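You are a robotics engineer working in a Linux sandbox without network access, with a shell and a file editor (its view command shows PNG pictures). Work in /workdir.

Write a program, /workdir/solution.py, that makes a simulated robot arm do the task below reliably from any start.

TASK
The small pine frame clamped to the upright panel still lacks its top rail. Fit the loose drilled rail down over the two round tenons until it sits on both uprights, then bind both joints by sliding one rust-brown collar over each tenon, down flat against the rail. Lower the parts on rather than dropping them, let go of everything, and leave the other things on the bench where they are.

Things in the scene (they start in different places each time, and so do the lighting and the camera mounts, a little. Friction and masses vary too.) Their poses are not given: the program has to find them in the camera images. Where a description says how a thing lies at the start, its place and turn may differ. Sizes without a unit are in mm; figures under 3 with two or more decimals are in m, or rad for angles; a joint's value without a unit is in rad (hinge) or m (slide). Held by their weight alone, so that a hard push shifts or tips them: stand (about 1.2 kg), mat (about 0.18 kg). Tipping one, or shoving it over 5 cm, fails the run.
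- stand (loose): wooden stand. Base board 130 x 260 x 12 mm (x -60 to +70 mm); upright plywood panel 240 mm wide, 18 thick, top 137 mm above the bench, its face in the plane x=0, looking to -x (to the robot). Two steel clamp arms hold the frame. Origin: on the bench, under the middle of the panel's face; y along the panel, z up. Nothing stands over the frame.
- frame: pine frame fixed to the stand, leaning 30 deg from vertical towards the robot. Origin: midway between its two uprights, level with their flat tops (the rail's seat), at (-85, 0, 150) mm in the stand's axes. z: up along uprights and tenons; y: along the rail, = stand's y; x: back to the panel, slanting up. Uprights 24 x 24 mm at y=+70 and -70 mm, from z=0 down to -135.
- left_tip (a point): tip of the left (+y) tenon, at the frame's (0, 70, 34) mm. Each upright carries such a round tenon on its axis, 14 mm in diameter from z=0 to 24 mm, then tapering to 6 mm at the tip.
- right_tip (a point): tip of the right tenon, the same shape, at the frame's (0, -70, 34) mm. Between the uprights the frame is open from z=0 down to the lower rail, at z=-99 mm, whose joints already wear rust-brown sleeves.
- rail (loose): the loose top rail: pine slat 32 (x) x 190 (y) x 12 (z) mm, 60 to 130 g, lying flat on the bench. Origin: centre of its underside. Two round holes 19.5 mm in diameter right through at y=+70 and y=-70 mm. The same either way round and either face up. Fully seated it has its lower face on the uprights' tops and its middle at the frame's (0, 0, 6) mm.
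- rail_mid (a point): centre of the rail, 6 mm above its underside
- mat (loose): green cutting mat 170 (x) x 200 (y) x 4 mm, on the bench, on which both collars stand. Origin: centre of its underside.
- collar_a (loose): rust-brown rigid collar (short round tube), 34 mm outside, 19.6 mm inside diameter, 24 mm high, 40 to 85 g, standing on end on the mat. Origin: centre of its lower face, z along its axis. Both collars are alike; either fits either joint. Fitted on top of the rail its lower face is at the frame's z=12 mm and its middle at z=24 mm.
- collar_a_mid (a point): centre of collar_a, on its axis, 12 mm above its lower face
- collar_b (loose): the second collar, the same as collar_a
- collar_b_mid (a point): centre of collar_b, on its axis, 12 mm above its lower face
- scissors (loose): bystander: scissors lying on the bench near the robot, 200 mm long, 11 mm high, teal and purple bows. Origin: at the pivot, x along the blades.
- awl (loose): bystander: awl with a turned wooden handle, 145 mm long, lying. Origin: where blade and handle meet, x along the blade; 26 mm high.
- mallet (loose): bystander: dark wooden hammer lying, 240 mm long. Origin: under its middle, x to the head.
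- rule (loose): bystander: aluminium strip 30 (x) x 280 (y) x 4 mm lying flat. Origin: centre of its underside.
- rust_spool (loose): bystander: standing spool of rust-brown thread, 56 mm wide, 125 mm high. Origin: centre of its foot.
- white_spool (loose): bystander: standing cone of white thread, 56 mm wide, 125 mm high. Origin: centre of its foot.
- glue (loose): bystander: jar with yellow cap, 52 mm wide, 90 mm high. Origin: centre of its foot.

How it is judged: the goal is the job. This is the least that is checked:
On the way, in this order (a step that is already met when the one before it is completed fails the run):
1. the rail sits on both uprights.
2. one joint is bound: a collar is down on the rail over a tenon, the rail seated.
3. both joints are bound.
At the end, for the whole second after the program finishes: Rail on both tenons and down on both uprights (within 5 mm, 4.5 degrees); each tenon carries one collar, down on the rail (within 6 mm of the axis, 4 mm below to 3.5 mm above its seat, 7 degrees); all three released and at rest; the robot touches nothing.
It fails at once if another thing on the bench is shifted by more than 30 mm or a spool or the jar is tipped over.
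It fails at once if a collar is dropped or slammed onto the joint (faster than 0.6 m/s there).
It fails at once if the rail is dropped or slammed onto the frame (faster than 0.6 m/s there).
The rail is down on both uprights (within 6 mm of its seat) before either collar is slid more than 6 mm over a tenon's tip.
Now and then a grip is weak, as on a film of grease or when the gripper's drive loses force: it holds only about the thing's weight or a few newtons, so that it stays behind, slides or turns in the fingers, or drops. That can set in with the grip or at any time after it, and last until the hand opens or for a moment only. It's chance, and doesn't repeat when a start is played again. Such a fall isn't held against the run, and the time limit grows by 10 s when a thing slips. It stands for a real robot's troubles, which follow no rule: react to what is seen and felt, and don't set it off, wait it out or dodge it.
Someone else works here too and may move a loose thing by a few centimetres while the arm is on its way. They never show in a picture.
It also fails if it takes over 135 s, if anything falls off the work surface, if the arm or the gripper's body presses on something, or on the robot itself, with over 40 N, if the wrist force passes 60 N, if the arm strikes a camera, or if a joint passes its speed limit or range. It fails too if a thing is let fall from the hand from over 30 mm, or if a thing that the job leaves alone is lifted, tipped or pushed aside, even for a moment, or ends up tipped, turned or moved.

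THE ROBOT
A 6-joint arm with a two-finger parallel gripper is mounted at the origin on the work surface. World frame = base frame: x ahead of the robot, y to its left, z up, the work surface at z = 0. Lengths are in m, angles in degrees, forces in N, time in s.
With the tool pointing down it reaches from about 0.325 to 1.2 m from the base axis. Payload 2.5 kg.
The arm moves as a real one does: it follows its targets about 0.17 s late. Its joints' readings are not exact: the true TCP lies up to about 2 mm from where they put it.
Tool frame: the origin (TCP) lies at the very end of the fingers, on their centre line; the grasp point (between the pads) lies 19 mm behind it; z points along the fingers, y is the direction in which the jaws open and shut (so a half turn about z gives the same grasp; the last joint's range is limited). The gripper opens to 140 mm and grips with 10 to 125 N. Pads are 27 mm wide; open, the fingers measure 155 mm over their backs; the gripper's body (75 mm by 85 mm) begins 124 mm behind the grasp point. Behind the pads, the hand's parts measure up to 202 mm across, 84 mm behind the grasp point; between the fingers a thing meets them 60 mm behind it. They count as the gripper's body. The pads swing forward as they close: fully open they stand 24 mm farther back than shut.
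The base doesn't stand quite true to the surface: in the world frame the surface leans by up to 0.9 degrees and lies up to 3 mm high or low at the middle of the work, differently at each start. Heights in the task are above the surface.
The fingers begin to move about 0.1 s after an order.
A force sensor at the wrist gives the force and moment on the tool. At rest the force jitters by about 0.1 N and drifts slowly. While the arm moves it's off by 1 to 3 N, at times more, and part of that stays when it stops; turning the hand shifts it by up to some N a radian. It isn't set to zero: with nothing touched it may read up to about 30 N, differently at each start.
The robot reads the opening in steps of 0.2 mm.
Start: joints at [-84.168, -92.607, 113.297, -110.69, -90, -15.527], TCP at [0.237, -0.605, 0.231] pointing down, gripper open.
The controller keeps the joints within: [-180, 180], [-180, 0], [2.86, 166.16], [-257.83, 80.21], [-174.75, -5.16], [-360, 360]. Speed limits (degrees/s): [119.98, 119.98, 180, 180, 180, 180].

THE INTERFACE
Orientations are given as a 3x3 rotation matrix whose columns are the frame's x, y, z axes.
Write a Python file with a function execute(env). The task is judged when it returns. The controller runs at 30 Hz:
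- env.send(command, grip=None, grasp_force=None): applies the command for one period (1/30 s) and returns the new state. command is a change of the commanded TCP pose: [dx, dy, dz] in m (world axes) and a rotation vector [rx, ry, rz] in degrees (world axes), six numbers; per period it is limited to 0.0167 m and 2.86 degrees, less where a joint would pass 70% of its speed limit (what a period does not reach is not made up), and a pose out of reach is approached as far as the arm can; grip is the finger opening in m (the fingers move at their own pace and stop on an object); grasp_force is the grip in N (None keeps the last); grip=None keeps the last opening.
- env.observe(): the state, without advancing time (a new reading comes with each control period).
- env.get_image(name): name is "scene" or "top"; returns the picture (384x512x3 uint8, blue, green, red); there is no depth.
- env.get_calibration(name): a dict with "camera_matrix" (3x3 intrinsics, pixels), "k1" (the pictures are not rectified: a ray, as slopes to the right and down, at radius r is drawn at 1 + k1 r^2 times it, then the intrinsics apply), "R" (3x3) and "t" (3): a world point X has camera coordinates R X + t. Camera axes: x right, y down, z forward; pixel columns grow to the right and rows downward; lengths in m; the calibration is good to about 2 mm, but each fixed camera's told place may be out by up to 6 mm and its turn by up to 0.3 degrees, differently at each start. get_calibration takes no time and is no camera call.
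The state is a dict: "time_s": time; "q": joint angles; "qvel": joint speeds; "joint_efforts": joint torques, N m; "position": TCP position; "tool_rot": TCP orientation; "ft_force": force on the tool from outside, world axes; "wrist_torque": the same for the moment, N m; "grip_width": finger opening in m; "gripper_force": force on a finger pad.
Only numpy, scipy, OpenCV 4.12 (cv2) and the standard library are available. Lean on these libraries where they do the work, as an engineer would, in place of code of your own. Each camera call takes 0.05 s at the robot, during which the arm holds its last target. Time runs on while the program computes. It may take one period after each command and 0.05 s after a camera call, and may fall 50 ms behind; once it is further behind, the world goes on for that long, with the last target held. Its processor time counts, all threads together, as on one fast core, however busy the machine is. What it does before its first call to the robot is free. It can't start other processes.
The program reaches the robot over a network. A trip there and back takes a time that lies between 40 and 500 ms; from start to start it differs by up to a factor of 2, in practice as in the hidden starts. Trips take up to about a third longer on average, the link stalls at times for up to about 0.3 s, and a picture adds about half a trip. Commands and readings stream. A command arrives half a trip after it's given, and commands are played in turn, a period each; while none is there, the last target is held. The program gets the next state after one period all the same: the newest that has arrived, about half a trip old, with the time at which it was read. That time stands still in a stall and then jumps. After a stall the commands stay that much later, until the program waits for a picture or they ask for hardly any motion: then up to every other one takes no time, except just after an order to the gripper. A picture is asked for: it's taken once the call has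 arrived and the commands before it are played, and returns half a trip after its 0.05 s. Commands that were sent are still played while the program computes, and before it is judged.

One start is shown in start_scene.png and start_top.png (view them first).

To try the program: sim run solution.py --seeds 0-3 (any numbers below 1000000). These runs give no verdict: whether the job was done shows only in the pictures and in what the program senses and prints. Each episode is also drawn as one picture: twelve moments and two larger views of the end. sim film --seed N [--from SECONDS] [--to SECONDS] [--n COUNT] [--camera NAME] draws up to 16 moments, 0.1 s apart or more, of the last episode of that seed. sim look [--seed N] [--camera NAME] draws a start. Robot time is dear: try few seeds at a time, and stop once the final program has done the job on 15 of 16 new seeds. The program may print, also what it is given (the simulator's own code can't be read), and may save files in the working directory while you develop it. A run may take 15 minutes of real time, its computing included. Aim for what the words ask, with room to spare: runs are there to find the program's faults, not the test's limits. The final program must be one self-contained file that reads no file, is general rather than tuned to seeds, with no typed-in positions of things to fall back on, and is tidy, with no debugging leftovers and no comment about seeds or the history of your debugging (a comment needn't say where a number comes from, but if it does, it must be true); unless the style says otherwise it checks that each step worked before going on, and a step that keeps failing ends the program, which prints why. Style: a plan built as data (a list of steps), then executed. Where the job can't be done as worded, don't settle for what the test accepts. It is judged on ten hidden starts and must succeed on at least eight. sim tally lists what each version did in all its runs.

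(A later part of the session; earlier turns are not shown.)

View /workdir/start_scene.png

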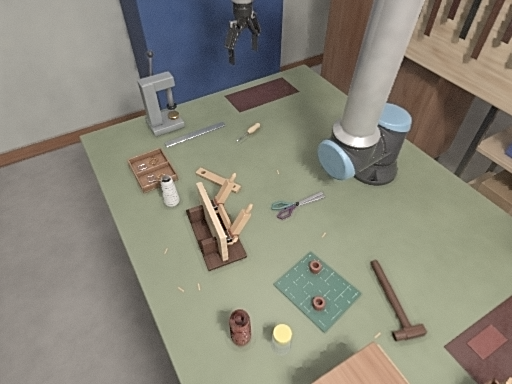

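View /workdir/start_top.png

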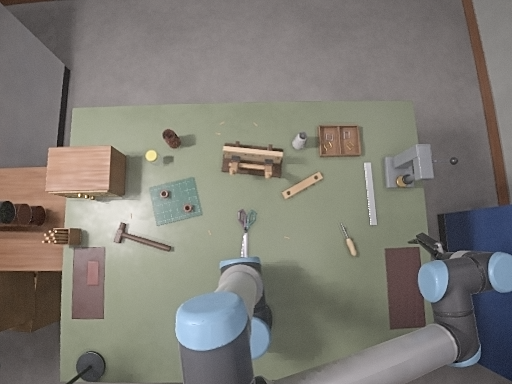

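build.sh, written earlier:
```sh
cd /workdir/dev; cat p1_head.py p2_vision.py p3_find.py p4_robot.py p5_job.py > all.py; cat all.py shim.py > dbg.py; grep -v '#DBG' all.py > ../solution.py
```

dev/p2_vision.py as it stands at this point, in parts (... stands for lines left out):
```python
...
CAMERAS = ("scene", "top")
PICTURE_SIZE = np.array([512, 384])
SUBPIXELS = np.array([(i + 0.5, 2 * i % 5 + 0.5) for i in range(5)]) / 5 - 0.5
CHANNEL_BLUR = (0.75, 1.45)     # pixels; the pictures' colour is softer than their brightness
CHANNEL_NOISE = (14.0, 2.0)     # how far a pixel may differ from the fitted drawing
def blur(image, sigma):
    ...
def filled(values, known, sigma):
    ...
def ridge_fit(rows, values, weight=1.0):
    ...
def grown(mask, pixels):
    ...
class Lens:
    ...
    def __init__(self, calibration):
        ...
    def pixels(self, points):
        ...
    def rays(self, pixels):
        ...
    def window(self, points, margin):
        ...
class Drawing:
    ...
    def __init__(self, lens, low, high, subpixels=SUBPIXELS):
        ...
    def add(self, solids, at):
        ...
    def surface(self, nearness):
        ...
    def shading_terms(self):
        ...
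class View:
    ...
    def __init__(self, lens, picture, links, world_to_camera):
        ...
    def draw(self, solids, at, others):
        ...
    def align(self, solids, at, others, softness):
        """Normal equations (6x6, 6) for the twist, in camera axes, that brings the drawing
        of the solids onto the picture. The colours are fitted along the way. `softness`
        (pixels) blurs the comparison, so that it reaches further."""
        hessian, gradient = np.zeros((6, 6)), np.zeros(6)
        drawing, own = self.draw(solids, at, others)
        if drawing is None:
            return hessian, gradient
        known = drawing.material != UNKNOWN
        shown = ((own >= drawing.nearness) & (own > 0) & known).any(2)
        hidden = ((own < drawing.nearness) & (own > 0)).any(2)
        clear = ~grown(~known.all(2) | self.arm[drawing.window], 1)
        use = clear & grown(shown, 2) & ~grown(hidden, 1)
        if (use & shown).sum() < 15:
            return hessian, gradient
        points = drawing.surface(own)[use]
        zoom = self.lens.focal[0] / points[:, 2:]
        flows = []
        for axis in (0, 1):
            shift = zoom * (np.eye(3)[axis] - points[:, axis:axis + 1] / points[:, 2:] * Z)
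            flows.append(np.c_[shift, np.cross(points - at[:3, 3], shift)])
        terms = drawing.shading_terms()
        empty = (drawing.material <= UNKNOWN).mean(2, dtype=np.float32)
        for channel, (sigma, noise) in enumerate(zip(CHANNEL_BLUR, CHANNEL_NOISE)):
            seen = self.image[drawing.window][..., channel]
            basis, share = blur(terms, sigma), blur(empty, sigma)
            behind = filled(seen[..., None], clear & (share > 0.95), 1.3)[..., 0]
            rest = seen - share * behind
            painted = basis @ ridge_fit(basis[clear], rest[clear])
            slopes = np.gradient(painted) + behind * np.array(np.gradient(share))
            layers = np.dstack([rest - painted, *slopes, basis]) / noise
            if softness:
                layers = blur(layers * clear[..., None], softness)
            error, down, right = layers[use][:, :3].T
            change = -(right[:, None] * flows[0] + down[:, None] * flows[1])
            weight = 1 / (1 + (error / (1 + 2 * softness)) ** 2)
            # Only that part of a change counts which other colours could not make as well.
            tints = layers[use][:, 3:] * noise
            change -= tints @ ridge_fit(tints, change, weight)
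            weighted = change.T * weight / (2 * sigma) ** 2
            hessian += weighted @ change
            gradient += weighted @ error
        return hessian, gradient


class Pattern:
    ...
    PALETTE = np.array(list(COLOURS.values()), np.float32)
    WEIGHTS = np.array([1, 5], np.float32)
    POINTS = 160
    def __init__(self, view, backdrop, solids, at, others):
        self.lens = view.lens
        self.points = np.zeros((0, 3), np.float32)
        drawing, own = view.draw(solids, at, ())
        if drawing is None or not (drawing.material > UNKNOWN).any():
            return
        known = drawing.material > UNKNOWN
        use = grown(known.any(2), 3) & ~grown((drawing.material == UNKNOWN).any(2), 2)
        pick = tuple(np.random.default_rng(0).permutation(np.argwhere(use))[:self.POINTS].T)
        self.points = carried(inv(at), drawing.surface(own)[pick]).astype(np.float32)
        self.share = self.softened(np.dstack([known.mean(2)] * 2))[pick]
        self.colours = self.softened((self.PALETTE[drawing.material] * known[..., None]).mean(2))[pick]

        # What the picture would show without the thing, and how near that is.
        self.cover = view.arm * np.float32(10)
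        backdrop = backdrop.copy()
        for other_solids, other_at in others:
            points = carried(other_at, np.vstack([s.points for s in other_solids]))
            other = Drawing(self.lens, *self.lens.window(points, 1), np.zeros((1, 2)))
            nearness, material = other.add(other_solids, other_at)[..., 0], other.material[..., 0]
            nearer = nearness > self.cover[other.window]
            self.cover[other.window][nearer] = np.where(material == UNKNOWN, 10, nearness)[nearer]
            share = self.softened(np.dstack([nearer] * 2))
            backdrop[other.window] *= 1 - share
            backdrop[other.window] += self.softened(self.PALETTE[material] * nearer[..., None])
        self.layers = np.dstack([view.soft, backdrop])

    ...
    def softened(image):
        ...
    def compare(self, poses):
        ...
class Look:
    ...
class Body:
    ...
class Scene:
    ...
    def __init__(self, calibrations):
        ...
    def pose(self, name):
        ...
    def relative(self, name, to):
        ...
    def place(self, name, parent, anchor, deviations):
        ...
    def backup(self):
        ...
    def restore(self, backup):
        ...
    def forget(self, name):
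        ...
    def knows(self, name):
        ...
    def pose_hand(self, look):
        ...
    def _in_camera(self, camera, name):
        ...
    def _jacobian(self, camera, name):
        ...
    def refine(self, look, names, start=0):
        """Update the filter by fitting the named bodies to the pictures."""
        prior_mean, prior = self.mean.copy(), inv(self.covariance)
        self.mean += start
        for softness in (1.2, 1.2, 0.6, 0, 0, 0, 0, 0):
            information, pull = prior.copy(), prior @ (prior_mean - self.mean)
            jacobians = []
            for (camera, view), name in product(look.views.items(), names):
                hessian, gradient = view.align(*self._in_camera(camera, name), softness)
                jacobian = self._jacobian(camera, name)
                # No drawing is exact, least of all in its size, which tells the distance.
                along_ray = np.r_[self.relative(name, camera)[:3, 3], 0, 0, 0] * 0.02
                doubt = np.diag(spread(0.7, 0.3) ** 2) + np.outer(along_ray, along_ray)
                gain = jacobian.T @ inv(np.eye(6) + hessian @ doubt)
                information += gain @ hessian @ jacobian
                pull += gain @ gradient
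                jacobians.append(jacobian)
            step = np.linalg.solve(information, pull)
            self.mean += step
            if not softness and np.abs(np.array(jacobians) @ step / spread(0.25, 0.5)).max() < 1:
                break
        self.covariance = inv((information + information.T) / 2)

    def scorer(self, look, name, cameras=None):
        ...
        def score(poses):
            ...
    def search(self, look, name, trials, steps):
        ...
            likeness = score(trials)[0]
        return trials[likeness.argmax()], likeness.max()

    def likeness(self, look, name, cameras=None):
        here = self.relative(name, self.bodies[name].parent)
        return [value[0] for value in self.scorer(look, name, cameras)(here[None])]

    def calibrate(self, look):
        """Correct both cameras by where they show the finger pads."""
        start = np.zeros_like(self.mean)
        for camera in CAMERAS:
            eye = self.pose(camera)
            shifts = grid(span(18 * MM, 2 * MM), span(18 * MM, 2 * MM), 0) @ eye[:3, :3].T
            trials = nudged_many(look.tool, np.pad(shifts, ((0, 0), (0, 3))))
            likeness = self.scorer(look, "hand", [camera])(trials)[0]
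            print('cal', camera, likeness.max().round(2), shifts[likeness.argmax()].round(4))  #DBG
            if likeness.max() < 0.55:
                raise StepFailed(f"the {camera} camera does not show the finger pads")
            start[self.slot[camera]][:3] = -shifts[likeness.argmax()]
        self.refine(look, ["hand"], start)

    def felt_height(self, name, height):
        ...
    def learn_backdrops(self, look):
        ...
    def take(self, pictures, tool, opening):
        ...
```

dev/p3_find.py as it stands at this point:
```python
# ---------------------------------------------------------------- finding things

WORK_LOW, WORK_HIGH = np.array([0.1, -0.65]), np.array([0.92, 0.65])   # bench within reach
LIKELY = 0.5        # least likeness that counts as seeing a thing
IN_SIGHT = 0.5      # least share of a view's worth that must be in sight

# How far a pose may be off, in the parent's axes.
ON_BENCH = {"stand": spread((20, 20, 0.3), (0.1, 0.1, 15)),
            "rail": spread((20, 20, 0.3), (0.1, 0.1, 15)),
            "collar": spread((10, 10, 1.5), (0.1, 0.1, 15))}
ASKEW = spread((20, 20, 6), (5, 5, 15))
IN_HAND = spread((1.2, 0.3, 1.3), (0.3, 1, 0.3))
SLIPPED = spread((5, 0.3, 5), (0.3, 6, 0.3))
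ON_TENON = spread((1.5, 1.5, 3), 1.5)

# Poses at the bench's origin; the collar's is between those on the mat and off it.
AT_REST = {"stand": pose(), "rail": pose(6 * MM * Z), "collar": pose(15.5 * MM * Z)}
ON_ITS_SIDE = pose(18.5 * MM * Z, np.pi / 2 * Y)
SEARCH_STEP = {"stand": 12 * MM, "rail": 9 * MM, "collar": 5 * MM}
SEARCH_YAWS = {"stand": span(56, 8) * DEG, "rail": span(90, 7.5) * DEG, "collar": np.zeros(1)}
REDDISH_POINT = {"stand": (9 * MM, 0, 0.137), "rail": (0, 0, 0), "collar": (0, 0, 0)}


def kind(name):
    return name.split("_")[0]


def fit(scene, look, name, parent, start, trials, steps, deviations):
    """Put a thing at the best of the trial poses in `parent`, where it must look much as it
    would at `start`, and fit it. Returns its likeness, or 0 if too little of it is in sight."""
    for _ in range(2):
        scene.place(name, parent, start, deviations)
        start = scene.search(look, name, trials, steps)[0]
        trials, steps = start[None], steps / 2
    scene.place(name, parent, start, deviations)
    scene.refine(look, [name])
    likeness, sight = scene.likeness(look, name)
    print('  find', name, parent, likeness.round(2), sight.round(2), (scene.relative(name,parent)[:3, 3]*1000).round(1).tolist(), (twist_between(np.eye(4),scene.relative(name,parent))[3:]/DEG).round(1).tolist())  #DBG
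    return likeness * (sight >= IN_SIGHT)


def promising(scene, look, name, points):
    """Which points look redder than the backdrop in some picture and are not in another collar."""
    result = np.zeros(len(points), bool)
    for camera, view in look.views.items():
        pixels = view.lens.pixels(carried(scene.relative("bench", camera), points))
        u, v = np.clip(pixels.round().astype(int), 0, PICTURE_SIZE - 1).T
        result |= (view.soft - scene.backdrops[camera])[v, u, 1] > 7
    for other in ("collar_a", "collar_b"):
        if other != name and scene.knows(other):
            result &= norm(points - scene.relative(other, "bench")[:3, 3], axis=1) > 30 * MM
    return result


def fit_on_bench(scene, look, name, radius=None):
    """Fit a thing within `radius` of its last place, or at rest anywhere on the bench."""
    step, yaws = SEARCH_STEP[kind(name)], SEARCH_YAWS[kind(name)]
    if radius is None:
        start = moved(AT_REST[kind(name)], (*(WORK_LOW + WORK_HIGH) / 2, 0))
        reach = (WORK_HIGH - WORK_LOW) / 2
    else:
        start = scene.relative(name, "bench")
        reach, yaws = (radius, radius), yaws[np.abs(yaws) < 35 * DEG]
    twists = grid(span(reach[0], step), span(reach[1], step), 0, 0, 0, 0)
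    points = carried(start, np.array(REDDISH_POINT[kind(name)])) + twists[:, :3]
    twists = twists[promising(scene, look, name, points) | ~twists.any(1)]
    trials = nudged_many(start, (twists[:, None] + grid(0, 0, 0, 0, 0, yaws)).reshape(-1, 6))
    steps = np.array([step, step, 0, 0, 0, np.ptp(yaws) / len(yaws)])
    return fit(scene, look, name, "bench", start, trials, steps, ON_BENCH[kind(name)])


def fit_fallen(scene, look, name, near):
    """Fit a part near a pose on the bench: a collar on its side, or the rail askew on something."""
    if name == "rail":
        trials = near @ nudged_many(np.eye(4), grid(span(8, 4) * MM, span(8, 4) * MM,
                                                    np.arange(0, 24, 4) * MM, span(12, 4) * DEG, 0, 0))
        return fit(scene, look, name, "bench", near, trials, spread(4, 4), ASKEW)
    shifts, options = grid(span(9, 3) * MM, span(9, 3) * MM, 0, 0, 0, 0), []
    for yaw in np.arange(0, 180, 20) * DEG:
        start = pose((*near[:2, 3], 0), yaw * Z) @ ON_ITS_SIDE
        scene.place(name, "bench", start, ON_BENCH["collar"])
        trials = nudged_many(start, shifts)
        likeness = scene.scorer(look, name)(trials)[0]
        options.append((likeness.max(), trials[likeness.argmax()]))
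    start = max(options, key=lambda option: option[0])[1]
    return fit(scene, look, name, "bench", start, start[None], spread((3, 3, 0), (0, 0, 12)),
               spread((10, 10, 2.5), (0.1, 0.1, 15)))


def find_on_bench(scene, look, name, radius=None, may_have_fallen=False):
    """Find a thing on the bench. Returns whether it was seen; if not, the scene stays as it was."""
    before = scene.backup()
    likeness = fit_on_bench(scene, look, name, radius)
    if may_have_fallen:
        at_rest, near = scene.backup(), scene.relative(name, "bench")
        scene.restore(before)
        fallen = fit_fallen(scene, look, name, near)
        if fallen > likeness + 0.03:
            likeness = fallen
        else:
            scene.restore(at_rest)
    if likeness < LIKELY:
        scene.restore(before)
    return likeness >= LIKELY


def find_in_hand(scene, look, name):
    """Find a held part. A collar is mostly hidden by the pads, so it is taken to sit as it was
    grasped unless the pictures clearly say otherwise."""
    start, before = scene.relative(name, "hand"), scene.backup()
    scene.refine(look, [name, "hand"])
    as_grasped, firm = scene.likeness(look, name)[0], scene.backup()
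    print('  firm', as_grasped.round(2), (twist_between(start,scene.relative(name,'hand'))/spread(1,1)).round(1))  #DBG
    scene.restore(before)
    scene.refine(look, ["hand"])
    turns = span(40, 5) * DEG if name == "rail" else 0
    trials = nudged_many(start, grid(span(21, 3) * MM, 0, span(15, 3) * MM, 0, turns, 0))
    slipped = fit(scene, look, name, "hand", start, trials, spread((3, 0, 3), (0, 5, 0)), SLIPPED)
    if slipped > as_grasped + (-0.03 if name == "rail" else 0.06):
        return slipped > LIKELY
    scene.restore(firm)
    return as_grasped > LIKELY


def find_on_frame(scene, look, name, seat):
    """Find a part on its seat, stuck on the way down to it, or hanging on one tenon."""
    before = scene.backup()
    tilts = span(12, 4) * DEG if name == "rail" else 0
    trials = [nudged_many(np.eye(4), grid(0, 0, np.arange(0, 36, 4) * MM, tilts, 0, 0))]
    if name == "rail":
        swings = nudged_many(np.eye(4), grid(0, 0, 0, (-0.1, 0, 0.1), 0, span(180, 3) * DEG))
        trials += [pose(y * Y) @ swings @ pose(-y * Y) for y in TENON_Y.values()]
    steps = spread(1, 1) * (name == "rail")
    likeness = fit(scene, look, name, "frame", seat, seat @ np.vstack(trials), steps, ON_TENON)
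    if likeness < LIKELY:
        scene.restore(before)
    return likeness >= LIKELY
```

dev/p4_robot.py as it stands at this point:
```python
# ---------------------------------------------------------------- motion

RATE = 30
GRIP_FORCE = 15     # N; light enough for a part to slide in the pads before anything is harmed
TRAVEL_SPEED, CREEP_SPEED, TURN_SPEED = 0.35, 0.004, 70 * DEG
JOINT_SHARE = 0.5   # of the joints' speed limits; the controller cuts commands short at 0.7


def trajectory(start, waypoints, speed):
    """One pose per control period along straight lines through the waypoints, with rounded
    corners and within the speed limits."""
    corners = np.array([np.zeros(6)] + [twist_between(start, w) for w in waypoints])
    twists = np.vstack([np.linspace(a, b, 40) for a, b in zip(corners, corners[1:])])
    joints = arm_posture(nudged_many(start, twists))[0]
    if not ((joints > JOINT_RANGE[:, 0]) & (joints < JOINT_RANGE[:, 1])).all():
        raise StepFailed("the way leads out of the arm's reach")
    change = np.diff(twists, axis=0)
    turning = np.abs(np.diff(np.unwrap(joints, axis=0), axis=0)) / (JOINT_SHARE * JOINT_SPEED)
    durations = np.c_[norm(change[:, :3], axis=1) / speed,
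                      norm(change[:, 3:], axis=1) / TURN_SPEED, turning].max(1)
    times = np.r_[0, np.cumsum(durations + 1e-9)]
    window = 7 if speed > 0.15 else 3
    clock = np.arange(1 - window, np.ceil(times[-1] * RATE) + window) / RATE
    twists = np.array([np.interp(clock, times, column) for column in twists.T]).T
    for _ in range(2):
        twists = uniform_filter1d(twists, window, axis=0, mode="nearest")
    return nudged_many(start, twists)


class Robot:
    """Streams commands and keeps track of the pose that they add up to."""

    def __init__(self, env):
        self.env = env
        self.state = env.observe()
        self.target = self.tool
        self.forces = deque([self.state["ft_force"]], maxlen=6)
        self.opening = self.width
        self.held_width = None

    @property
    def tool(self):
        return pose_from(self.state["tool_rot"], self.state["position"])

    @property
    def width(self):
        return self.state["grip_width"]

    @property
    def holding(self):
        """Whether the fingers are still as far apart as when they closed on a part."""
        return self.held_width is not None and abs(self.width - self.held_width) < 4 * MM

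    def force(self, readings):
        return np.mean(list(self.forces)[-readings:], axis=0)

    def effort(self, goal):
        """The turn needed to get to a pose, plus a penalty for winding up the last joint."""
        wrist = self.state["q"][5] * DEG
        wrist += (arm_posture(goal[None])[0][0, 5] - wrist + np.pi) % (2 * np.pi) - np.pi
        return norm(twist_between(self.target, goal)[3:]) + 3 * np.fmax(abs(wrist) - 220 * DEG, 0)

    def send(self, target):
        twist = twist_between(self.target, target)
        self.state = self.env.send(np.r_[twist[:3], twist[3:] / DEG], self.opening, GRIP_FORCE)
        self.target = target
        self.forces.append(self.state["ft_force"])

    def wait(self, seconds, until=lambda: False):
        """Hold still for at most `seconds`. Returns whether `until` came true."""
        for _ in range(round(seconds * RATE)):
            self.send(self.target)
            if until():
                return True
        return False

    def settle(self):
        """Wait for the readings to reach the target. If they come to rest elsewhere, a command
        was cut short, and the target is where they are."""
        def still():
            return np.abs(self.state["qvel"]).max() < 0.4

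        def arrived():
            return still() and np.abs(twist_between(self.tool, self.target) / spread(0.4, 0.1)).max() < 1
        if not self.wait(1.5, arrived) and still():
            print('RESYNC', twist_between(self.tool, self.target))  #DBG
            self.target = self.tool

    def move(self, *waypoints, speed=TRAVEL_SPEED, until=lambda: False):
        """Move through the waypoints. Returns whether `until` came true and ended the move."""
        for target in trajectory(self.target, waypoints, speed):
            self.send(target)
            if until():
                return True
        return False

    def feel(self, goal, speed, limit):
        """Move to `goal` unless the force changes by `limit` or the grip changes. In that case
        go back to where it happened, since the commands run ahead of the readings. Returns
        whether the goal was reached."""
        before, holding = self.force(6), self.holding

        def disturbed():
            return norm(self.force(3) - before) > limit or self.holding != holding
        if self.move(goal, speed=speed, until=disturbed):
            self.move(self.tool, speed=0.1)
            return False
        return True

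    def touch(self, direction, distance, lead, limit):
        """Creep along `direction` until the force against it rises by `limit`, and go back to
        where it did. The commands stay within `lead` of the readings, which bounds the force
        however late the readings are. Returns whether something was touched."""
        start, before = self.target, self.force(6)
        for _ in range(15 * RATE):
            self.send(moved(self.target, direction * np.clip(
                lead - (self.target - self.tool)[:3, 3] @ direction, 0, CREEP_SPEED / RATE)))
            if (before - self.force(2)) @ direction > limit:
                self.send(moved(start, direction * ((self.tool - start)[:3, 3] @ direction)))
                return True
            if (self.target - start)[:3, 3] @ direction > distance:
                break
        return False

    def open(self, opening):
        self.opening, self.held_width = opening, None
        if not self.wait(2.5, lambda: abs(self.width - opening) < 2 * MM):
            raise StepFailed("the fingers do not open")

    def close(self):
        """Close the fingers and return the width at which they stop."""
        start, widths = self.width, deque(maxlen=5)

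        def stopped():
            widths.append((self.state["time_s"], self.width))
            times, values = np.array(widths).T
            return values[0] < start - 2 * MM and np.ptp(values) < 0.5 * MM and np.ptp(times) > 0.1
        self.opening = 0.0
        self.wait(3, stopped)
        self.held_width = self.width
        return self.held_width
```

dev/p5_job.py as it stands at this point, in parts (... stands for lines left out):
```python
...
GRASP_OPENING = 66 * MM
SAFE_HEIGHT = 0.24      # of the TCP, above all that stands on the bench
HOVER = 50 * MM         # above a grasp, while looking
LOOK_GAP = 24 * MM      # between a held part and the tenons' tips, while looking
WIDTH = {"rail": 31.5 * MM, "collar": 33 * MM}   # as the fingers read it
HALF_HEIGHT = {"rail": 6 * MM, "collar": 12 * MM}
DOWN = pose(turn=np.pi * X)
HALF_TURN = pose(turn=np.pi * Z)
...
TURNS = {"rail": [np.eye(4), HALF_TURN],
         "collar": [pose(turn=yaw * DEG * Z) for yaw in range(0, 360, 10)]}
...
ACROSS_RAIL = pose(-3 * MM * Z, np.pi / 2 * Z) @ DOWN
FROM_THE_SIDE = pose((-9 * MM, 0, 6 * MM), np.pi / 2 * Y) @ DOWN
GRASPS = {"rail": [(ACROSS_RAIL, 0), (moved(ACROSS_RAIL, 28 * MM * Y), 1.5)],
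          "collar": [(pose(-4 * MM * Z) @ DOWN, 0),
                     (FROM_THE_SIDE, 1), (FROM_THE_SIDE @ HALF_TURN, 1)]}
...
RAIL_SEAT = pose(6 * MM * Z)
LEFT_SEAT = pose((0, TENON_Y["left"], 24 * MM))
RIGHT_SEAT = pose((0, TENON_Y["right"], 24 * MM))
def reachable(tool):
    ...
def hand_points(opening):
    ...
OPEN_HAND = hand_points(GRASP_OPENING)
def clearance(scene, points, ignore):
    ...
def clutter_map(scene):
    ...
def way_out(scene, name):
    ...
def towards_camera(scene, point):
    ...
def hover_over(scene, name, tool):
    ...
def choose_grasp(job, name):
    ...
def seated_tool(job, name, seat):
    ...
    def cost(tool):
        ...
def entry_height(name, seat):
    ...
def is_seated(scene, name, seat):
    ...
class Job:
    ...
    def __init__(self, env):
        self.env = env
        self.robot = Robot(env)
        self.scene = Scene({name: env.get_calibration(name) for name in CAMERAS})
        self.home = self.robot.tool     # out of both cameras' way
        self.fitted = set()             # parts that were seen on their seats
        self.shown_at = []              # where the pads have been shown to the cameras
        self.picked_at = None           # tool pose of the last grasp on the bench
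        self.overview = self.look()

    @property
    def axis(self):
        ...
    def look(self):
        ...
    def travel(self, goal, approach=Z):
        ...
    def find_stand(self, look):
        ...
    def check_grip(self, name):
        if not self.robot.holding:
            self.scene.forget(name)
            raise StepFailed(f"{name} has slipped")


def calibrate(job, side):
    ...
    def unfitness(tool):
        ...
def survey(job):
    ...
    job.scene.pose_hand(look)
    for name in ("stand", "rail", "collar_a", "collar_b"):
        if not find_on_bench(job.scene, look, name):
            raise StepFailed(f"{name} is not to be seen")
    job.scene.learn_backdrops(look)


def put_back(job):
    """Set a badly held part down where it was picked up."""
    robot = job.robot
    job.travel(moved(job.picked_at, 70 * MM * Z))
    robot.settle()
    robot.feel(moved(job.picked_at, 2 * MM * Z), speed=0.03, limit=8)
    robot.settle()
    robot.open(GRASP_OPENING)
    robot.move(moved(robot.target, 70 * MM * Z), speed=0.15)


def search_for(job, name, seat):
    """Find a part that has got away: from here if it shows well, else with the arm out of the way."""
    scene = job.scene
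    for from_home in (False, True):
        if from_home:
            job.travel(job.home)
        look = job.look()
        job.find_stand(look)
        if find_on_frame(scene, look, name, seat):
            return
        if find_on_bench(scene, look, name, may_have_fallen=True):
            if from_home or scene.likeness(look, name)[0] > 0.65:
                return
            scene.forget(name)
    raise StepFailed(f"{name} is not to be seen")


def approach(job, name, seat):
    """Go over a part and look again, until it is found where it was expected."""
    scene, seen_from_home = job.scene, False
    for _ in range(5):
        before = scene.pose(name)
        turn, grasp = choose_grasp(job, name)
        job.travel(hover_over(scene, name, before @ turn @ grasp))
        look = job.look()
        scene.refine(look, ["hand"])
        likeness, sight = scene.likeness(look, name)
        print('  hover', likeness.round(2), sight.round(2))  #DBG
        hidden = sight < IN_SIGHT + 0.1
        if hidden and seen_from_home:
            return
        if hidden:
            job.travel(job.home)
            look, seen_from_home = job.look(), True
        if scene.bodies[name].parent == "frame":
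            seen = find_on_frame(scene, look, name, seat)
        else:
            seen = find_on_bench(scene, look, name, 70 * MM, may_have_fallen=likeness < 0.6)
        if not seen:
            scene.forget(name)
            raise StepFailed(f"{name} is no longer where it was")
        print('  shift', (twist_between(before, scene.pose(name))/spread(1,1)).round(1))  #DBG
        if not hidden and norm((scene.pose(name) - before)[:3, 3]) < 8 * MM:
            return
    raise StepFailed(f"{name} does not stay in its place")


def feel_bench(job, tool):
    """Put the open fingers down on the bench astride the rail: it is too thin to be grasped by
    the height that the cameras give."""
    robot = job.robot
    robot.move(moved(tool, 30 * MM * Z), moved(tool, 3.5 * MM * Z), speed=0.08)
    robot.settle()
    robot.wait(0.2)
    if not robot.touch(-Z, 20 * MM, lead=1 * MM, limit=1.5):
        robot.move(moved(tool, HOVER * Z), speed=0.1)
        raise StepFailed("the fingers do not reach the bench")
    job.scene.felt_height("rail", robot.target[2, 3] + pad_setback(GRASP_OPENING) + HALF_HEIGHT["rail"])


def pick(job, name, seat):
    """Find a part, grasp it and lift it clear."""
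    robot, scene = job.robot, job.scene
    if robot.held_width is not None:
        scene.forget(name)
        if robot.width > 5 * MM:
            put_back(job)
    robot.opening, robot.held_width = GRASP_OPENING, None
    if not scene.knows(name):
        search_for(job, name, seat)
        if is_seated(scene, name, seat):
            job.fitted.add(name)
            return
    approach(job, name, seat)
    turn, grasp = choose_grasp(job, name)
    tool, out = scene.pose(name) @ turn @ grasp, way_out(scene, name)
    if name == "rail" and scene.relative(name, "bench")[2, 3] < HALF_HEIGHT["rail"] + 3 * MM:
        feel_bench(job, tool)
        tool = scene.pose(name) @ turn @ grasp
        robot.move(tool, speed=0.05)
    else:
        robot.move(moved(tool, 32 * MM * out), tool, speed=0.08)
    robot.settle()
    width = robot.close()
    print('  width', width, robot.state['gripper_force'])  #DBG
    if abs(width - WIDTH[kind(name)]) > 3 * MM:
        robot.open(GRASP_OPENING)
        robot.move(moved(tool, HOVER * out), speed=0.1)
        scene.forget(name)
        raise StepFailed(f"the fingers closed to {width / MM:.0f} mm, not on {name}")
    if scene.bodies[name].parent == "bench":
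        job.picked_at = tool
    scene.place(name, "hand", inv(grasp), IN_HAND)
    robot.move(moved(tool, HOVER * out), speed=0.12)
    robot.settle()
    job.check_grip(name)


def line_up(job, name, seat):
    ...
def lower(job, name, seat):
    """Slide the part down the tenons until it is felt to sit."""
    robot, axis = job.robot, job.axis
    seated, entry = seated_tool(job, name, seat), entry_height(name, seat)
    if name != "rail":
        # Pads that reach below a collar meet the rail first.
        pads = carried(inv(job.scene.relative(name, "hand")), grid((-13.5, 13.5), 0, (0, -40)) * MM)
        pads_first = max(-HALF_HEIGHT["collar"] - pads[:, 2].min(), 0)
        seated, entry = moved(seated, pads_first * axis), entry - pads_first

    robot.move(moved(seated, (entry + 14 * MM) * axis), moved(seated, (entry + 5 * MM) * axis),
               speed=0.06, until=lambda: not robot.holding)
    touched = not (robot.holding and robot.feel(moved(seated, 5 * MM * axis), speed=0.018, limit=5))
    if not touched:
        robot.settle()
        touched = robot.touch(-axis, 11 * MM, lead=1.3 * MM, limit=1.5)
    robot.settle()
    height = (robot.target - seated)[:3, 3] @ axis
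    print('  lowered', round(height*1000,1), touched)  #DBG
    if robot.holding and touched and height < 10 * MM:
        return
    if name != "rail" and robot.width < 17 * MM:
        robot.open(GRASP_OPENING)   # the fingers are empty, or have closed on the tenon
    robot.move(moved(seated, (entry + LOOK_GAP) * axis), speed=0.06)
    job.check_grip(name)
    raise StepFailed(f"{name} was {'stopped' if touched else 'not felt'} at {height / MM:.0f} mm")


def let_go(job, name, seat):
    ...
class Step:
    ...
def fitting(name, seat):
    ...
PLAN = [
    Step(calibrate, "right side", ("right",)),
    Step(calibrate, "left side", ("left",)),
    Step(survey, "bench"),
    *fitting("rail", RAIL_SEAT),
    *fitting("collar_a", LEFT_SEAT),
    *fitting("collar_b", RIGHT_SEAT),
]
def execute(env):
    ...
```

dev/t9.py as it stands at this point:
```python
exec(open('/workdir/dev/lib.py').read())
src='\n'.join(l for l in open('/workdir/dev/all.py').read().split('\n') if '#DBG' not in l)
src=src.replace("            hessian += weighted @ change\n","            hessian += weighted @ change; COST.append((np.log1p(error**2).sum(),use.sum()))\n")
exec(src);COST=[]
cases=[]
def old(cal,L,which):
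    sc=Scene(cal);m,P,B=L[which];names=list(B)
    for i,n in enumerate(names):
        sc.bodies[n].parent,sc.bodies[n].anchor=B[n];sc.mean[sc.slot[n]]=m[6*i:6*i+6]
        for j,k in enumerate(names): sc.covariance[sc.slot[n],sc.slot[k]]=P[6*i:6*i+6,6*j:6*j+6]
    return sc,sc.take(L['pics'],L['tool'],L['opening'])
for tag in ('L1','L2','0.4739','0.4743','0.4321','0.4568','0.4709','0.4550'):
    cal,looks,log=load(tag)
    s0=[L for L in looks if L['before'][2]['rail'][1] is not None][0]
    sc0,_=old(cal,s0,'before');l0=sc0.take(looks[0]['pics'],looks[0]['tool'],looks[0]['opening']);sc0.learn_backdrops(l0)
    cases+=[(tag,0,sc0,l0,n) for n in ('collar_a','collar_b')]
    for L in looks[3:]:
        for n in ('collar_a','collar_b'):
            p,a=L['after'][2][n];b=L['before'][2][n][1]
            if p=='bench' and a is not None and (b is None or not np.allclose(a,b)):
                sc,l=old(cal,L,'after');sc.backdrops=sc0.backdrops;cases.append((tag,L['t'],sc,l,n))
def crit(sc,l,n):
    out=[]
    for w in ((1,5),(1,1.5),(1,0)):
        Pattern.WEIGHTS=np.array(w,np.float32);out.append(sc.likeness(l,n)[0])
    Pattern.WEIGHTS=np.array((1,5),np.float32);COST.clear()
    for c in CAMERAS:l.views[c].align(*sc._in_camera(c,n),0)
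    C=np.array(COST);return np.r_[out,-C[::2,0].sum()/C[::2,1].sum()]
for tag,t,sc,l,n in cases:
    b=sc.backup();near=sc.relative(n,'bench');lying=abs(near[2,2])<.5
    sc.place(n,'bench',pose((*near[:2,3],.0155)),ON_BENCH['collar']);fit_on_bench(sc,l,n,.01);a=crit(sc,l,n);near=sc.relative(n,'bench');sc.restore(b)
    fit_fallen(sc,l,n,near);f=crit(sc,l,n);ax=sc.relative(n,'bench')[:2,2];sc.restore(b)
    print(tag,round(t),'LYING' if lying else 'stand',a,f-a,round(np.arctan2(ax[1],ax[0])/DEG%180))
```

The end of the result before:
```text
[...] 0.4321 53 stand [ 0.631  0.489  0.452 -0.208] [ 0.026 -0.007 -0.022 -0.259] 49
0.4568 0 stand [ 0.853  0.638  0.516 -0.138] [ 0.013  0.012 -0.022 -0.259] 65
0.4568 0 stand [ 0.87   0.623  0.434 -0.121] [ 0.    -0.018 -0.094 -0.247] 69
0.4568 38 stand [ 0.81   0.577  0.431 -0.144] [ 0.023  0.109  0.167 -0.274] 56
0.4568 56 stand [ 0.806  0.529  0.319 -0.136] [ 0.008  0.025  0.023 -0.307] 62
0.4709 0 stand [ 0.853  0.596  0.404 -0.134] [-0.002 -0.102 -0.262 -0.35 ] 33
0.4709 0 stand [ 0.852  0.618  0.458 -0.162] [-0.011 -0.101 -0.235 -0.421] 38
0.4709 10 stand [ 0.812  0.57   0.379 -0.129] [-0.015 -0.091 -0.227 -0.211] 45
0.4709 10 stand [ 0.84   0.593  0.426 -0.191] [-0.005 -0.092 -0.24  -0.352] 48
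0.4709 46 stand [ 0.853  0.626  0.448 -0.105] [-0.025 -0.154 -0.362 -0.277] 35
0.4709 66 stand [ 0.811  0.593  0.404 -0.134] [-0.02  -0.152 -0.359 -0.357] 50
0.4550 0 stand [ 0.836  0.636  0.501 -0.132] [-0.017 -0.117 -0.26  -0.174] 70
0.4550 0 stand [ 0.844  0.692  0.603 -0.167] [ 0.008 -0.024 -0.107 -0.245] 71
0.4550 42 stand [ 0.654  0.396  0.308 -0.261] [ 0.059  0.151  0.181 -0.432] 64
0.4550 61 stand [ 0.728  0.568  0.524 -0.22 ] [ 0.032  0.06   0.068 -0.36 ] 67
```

```bash
cd /workdir; python3 - <<'E'
exec(open('/workdir/dev/ed.py').read())
s=open('/workdir/dev/p2_vision.py').read()
s=s.replace("return hessian, gradient\n","return hessian, gradient, errors[0]\n")
open('/workdir/dev/p2_vision.py','w').write(s)
edit('p2_vision.py','''        of the solids onto the picture. The colours are fitted along the way. `softness`
        (pixels) blurs the comparison, so that it reaches further."""
        hessian, gradient = np.zeros((6, 6)), np.zeros(6)''','''        of the solids onto the picture, and the pixels' errors in brightness. The colours are
        fitted along the way. `softness` (pixels) blurs the comparison, so that it reaches further."""
        hessian, gradient, errors = np.zeros((6, 6)), np.zeros(6), [[], []]''',
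'''            gradient += weighted @ error
''','''            gradient += weighted @ error
            errors[channel] = error
''','hessian, gradient = view.align','hessian, gradient, _ = view.align',
'''    def calibrate(self''','''    def misfit(self, look, name):
        """How much of the brightness on and round a body its drawing leaves unexplained."""
        errors = np.concatenate([view.align(*self._in_camera(camera, name), 0)[2]
                                 for camera, view in look.views.items()])
        return np.log1p(errors ** 2).mean() if len(errors) else np.inf

    def calibrate(self''',
'''            other = Drawing(self.lens, *self.lens.window(points, 1), np.zeros((1, 2)))
''','''            low, high = self.lens.window(points, 3)
            if (high <= low).any():
                continue
            other = Drawing(self.lens, low, high, np.zeros((1, 2)))
''')
cut('p3_find.py','def fit_fallen','def find_in_hand','''def fit_askew(scene, look, near):
    """Fit the rail as lying partly on something else."""
    twists = grid(span(8, 4) * MM, span(8, 4) * MM, np.arange(0, 24, 4) * MM, span(12, 4) * DEG, 0, 0)
    fit(scene, look, "rail", "bench", near, near @ nudged_many(np.eye(4), twists), spread(2, 2), ASKEW)


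def fit_on_its_side(scene, look, name, near):
    """Fit a collar as lying on its side."""
    shifts, options = grid(span(8, 2) * MM, span(8, 2) * MM, 0, 0, 0, 0), []
    for yaw in np.arange(0, 180, 30) * DEG:
        start = pose((*near[:2, 3], 0), yaw * Z) @ ON_ITS_SIDE
        trials = nudged_many(start, shifts)
        scene.place(name, "bench", start, FALLEN)
        scene.place(name, "bench", trials[scene.scorer(look, name)(trials)[0].argmax()], FALLEN)
        before = scene.backup()
        scene.refine(look, [name])
        options.append((scene.misfit(look, name) - scene.likeness(look, name)[0], scene.backup()))
        scene.restore(before)
    scene.restore(min(options, key=lambda option: option[0])[1])


def is_upright(scene, name):
    return abs(scene.pose(name)[2, 2]) > 0.7


def find_on_bench(scene, look, name, radius=None, may_have_fallen=False):
    """Find a thing on the bench. Returns whether it was seen; if not, the scene stays as it was."""
    before, last_place = scene.backup(), scene.pose(name) if radius else None
    likeness = fit_on_bench(scene, look, name, radius)
    unmoved = radius and norm((scene.pose(name) - last_place)[:3, 3]) < UNMOVED
    if may_have_fallen and (name == "rail" or not unmoved) and is_upright(scene, name):
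        near, misfit, at_rest = scene.relative(name, "bench"), scene.misfit(look, name), scene.backup()
        scene.restore(before)
        if name == "rail":
            fit_askew(scene, look, near)
        else:
            fit_on_its_side(scene, look, name, near)
        print('  misfit', round(misfit,3), round(scene.misfit(look,name),3), scene.pose(name)[:3,2].round(2))  #DBG
        if scene.misfit(look, name) < misfit * FALLEN_MISFIT[kind(name)]:
            likeness = seen_likeness(scene, look, name)
        else:
            scene.restore(at_rest)
    if likeness < LIKELY:
        scene.restore(before)
    return likeness >= LIKELY


''')
cut('p3_find.py','def fit(scene','def promising','''def seen_likeness(scene, look, name):
    """A thing's likeness, or 0 if too little of it is in sight."""
    likeness, sight = scene.likeness(look, name)
    print('  find', name, scene.bodies[name].parent, likeness.round(2), sight.round(2), (scene.relative(name,scene.bodies[name].parent)[:3, 3]*1000).round(1).tolist(), (twist_between(np.eye(4),scene.relative(name,scene.bodies[name].parent))[3:]/DEG).round(1).tolist())  #DBG
    return likeness * (sight >= IN_SIGHT[kind(name)])


def fit(scene, look, name, parent, start, trials, steps, deviations):
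    """Put a thing at the best of the trial poses in `parent`, where it must look much as it
    would at `start`, and fit it. Returns its likeness."""
    for _ in range(2):
        scene.place(name, parent, start, deviations)
        start = scene.search(look, name, trials, steps)[0]
        trials, steps = start[None], steps / 2
    scene.place(name, parent, start, deviations)
    scene.refine(look, [name])
    return seen_likeness(scene, look, name)


''')
edit('p3_find.py','IN_SIGHT = 0.5      # least share of a view\'s worth that must be in sight','''IN_SIGHT = {"stand": 0.3, "rail": 0.45, "collar": 0.5}   # least share of a view's worth
UNMOVED = 8 * MM
# A part has fallen if it fits with less than this share of its misfit at rest. The collar's is
# above 1 because a standing collar is also drawn closely where one lies, but not the reverse.
FALLEN_MISFIT = {"rail": 0.75, "collar": 1.35}''',
'spread((10, 10, 1.5), (0.1, 0.1, 15))}','spread((10, 10, 1.5), (0.1, 0.1, 3))}',
'IN_HAND = ','FALLEN = spread((10, 10, 2.5), (0.1, 0.1, 15))\nIN_HAND = ',
'    return as_grasped > LIKELY','    return as_grasped > LIKELY - 0.1')
edit('p4_robot.py','0.35, 0.004, 70 * DEG','0.42, 0.004, 80 * DEG','JOINT_SHARE = 0.5 ','JOINT_SHARE = 0.58')
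edit('p4_robot.py','JOINT_SHARE = 0.58  #','JOINT_SHARE = 0.58  #') 
edit('p5_job.py','hidden = sight < IN_SIGHT + 0.1','hidden = sight < IN_SIGHT[kind(name)] + 0.1',
'''        likeness, sight = scene.likeness(look, name)
        print('  hover', likeness.round(2), sight.round(2))  #DBG
''','''        sight = scene.likeness(look, name)[1]
''',
'may_have_fallen=likeness < 0.6)','may_have_fallen=name != "rail" or job.has_slipped)',
'''[:3, 3]) < 8 * MM:
            return
    raise StepFailed(f"{name} does not stay''','''[:3, 3]) < UNMOVED:
            return
    raise StepFailed(f"{name} does not stay''',
'''            if from_home or scene.likeness(look, name)[0] > 0.65:
                return''','''            likeness, sight = scene.likeness(look, name)
            if from_home or (likeness > 0.65 and (sight > 1.6 or is_upright(scene, name))):
                return''',
'''        self.picked_at = None           # tool pose of the last grasp on the bench
''','''        self.picked_at = None           # tool pose of the last grasp on the bench
        self.picked_from = None         # the part's pose on the bench before that grasp
        self.touched_at = []            # where the bench has been felt
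        self.has_slipped = False
''','''            self.scene.forget(name)
            raise StepFailed(f"{name} has slipped")''','''            self.has_slipped = True
            raise StepFailed(f"{name} has slipped")''',
'''    if robot.held_width is not None:
        scene.forget(name)
        if robot.width > 5 * MM:
            put_back(job)
    robot.opening, robot.held_width = GRASP_OPENING, None
''','''    if robot.held_width is not None:
        empty_hand(job, name)
    robot.opening, robot.held_width = GRASP_OPENING, None
''','''    if name == "rail" and scene.relative(name, "bench")[2, 3] < HALF_HEIGHT["rail"] + 3 * MM:
        feel_bench''','''    if (name == "rail" and scene.relative(name, "bench")[2, 3] < HALF_HEIGHT["rail"] + 3 * MM
            and all(norm((tool - felt)[:2, 3]) > 60 * MM for felt in job.touched_at)):
        feel_bench''','''    job.scene.felt_height(''','''    job.touched_at.append(tool)
    job.scene.felt_height(''',
'''        robot.move(moved(tool, HOVER * out), speed=0.1)
        scene.forget(name)''','''        robot.move(moved(tool, HOVER * out), hover_over(scene, name, tool), speed=0.1)
        scene.forget(name)''',
'''        job.picked_at = tool
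''','''        job.picked_at, job.picked_from = tool, scene.relative(name, "bench")
''','''    if name != "rail" and robot.width < 17 * MM:''','''    robot.wait(0.3)
    if name != "rail" and robot.width < 17 * MM:''',
'''        robot.open(GRASP_OPENING)   # the fingers are empty, or have closed on the tenon
''','''        robot.open(GRASP_OPENING)   # the fingers are empty, or have closed on the tenon
        job.scene.forget(name)
''')
cut('p5_job.py','def put_back','def search_for','''def empty_hand(job, name):
    """After a grasp that went wrong: set down what is left in the hand where it was picked up.
    The part is expected there if the hand is there, and is lost otherwise."""
    robot = job.robot
    robot.wait(0.3)
    if robot.width > 5 * MM:
        job.travel(moved(job.picked_at, 70 * MM * Z))
        robot.settle()
        robot.feel(moved(job.picked_at, 2 * MM * Z), speed=0.03, limit=8)
        robot.settle()
        robot.open(GRASP_OPENING)
        robot.move(moved(robot.target, HOVER * Z), speed=0.15)
    if norm((robot.target - job.picked_at)[:2, 3]) < UNMOVED:
        job.scene.place(name, "bench", job.picked_from, ON_BENCH[kind(name)])
    else:
        job.scene.forget(name)


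''')
E
sh dev/build.sh
python3 - <<'E'
s=open('/workdir/dev/t9.py').read()
s=s.replace('''src=src.replace("            hessian += weighted''','''src0=src.replace("            hessian += weighted''')
s=s[:s.index('def crit')]+'''for tag,t,sc,l,n in cases:
    b=sc.backup();near=sc.relative(n,'bench');lying=abs(near[2,2])<.5
    sc.place(n,'bench',pose((*near[:2,3],.0155)),ON_BENCH['collar']);fit_on_bench(sc,l,n,.01);a=sc.misfit(l,n);near=sc.relative(n,'bench');sc.restore(b)
    t0=time.time();fit_on_its_side(sc,l,n,near);f=sc.misfit(l,n);ax=sc.relative(n,'bench')[:2,2];sc.restore(b)
    print(tag,round(t),'LYING' if lying else 'stand',round(a,3),round(f/a,2),round(np.arctan2(ax[1],ax[0])/DEG%180),round(time.time()-t0,2),end=' | ')
'''
open('/workdir/dev/t10.py','w').write(s)
E
python3 dev/t10.py
```

```text
L1 0 stand 0.206 3.45 37 0.42 | L1 0 stand 0.18 4.24 37 0.42 | L1 39 stand 0.253 3.2 42 0.46 | L1 50 stand 0.206 2.18 86 0.44 | L1 53 stand 0.254 2.97 32 0.4 | L1 72 stand 0.211 3.71 34 0.39 | L1 83 stand 0.188 4.0 32 0.41 | L1 89 stand 0.226 3.18 33 0.41 | L1 109 LYING 0.141 0.44 47 0.39 | L1 115 LYING 0.133 0.34 45 0.38 | L2 0 stand 0.197 2.15 26 0.38 | L2 0 stand 0.168 2.4 55 0.4 | L2 78 stand 0.3 1.21 119 0.4 | L2 100 LYING 0.257 0.72 105 0.4 | L2 106 LYING 0.287 0.77 103 0.46 | L2 112 LYING 0.34 0.62 83 0.42 | L2 115 LYING 0.343 0.61 74 0.4 | L2 138 stand 0.216 1.58 108 0.38 | 0.4739 0 stand 0.198 3.17 37 0.39 | 0.4739 0 stand 0.248 2.54 58 0.41 | 0.4739 44 stand 0.224 2.24 31 0.4 | 0.4739 64 stand 0.155 2.89 39 0.4 | 0.4743 0 stand 0.192 2.8 42 0.4 | 0.4743 0 stand 0.163 2.71 49 0.41 | 0.4743 42 stand 0.136 2.64 50 0.41 | 0.4743 61 stand 0.134 2.54 53 0.41 | 0.4321 0 stand 0.177 3.33 50 0.39 | 0.4321 0 stand 0.138 4.08 45 0.41 | 0.4321 36 stand 0.195 2.08 46 0.37 | 0.4321 53 stand 0.212 2.13 73 0.41 | 0.4568 0 stand 0.143 2.73 60 0.38 | 0.4568 0 stand 0.118 3.07 65 0.37 | 0.4568 38 stand 0.14 2.94 57 0.39 | 0.4568 56 stand 0.137 3.1 59 0.44 | 0.4709 0 stand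 0.144 3.23 49 0.41 | 0.4709 0 stand 0.163 3.52 50 0.42 | 0.4709 10 stand 0.133 2.39 56 0.38 | 0.4709 10 stand 0.191 2.82 54 0.45 | 0.4709 46 stand 0.107 3.52 26 0.4 | 0.4709 66 stand 0.127 3.82 50 0.41 | 0.4550 0 stand 0.131 2.21 65 0.37 | 0.4550 0 stand 0.175 2.29 137 0.4 | 0.4550 42 stand 0.251 2.42 50 0.41 | 0.4550 61 stand 0.221 2.65 65 0.42 |
```

```bash
cd /workdir; python3 - <<'E'
exec(open('/workdir/dev/ed.py').read())
edit('p3_find.py','''# A part has fallen if it fits with less than this share of its misfit at rest. The collar's is
# above 1 because a standing collar is also drawn closely where one lies, but not the reverse.
FALLEN_MISFIT = {"rail": 0.75, "collar": 1.35}''','''FALLEN_MISFIT = {"rail": 0.75, "collar": 1.0}   # as a share of the misfit at rest; less means fallen''')
edit('p5_job.py','''        search_for(job, name, seat)
        if is_seated(scene, name, seat):
            job.fitted.add(name)
            return
    approach(job, name, seat)
''','''        search_for(job, name, seat)
    if not is_seated(scene, name, seat):
        approach(job, name, seat)
    if is_seated(scene, name, seat):
        job.fitted.add(name)    # it slid home by itself
        return
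''')
E
sh dev/build.sh; time sim run dev/dbg.py --seeds 100-107 > dev/o.txt; grep -E 'seed|peaks|tag|failed|Giving|seen on|bench error|lowered|RESYNC|misfit|seat off' dev/o.txt | cut -c1-200
```

```text
seed 100: ran (83.57 s, 7.67 s of it while the program computed)
  peaks (forces smoothed over 0.04 s; joint_speed as a share of its limit): {'wrist_N': 31.56, 'joint_speed': 0.59}
    tag 0.4276
      bench error 3.3
      lowered 1.6 True
      seat offset rail [-1.9  1.4  1.8] 1.0
      lowered 0.3 True
      seat offset collar_a [-1.2  0.7  0.7] -0.7
      lowered 1.0 True
      seat offset collar_b [-1.5 -0.3  0.2] -0.5
    The rail and both collars were seen on their seats.
seed 101: ran (83.69 s, 7.15 s of it while the program computed)
  peaks (forces smoothed over 0.04 s; joint_speed as a share of its limit): {'wrist_N': 26.87, 'joint_speed': 0.59}
    tag 0.4607
      bench error 3.0
      lowered 1.2 True
      seat offset rail [-1.5 -0.4  0.9] -0.1
      lowered 2.6 True
      seat offset collar_a [-2.2  0.4 -1.2] 0.6
      lowered 2.4 True
      seat offset collar_b [-1.8  0.6 -0.8] 0.1
    The rail and both collars were seen on their seats.
seed 102: ran (92.77 s, 8.12 s of it while the program computed)
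  peaks (forces smoothed over 0.04 s; joint_speed as a share of its limit): {'wrist_N': 20.33, 'joint_speed': 0.58}; upsets: ['rail was moved 26 mm at 3.2 s']
    tag 0.4571
      bench error 2.0
     29.8 s  pick (rail) failed: rail has slipped
      misfit 0.551 0.576 [-0.04 -0.    1.  ]
      lowered 2.2 True
      seat offset rail [-1.  -0.3  2. ] 1.0
      lowered 0.8 True
      seat offset collar_a [-0.8  0.9  0.3] -0.3
      lowered 1.8 True
      seat offset collar_b [-1.3  0.9  0.3] -0.3
    The rail and both collars were seen on their seats.
seed 103: ran (90.29 s, 10.52 s of it while the program computed)
  peaks (forces smoothed over 0.04 s; joint_speed as a share of its limit): {'wrist_N': 22.18, 'joint_speed': 0.59}; upsets: ['rail was moved 18 mm at 12.4 s']
    tag 0.4484
     14.5 s  pick (rail) failed: rail is no longer where it was
      misfit 0.441 0.571 [-0.07 -0.11  0.99]
      misfit 0.285 0.291 [ 0.02 -0.02  1.  ]
      bench error 4.1
      lowered -0.0 True
      seat offset rail [-2.6  0.1 -0.4] 0.7
      lowered 1.0 True
      seat offset collar_a [-1.3 -0.8  0.5] -0.7
      lowered 1.5 True
      seat offset collar_b [-1.3 -0.1 -0.2] -0.8
    The rail and both collars were seen on their seats.
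seed 104: ran (76.38 s, 7.55 s of it while the program computed)
  peaks (forces smoothed over 0.04 s; joint_speed as a share of its limit): {'wrist_N': 30.71, 'joint_speed': 0.59}
    tag 0.4765
      bench error 4.4
      lowered -0.2 True
      seat offset rail [-1.7  0.5  0.5] -1.2
      lowered 1.3 True
      seat offset collar_a [-0.9  1.  -0.7] 0.3
      lowered 1.4 True
      seat offset collar_b [-0.8  0.  -0.4] 0.3
    The rail and both collars were seen on their seats.
seed 105: ran (87.86 s, 7.82 s of it while the program computed)
  peaks (forces smoothed over 0.04 s; joint_speed as a share of its limit): {'wrist_N': 25.21, 'joint_speed': 0.59}; upsets: ['rail was moved 29 mm at 14.6 s']
    tag 0.4774
      bench error 2.6
      lowered 1.7 True
      seat offset rail [0.1 1.8 3. ] 0.4
      lowered 1.0 True
      seat offset collar_a [-0.8  0.8  2.8] -0.3
      lowered -0.2 True
      seat offset collar_b [-0.9  0.6  1.9] -0.4
    The rail and both collars were seen on their seats.
seed 106: ran (82.1 s, 7.39 s of it while the program computed)
  peaks (forces smoothed over 0.04 s; joint_speed as a share of its limit): {'wrist_N': 27.71, 'joint_speed': 0.59}
    tag 0.4789
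      bench error 0.9
      lowered 3.6 True
      seat offset rail [-0.9  2.1  1.9] 0.6
      lowered 1.1 True
      seat offset collar_a [-1.2  0.1  2.6] -0.1
      lowered 0.7 True
      seat offset collar_b [-1.5  0.6  2.1] -0.5
    The rail and both collars were seen on their seats.
seed 107: ran (80.48 s, 7.35 s of it while the program computed)
  peaks (forces smoothed over 0.04 s; joint_speed as a share of its limit): {'wrist_N': 29.51, 'joint_speed': 0.59}
    tag 0.4833
      bench error 1.7
      lowered -0.7 True
      seat offset rail [0.3 1.2 0.8] -0.2
      lowered -0.3 True
      seat offset collar_a [-1.5  0.1 -1.1] -0.2
      lowered 1.0 True
      seat offset collar_b [-1.2  0.2 -1. ] -0.6
    The rail and both collars were seen on their seats.
seed 100 drawn, picture: /workdir/pics/film_41_100.png
seed 101 drawn, picture: /workdir/pics/film_41_101.png
seed 102 drawn, picture: /workdir/pics/film_41_102.png
seed 103 drawn, picture: /workdir/pics/film_41_103.png
seed 104 drawn, picture: /workdir/pics/film_41_104.png
seed 105 drawn, picture: /workdir/pics/film_41_105.png
seed 106 drawn, picture: /workdir/pics/film_41_106.png
seed 107 drawn, picture: /workdir/pics/film_41_107.png

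real	3m17.054s
user	0m0.017s
sys	0m0.008s
```

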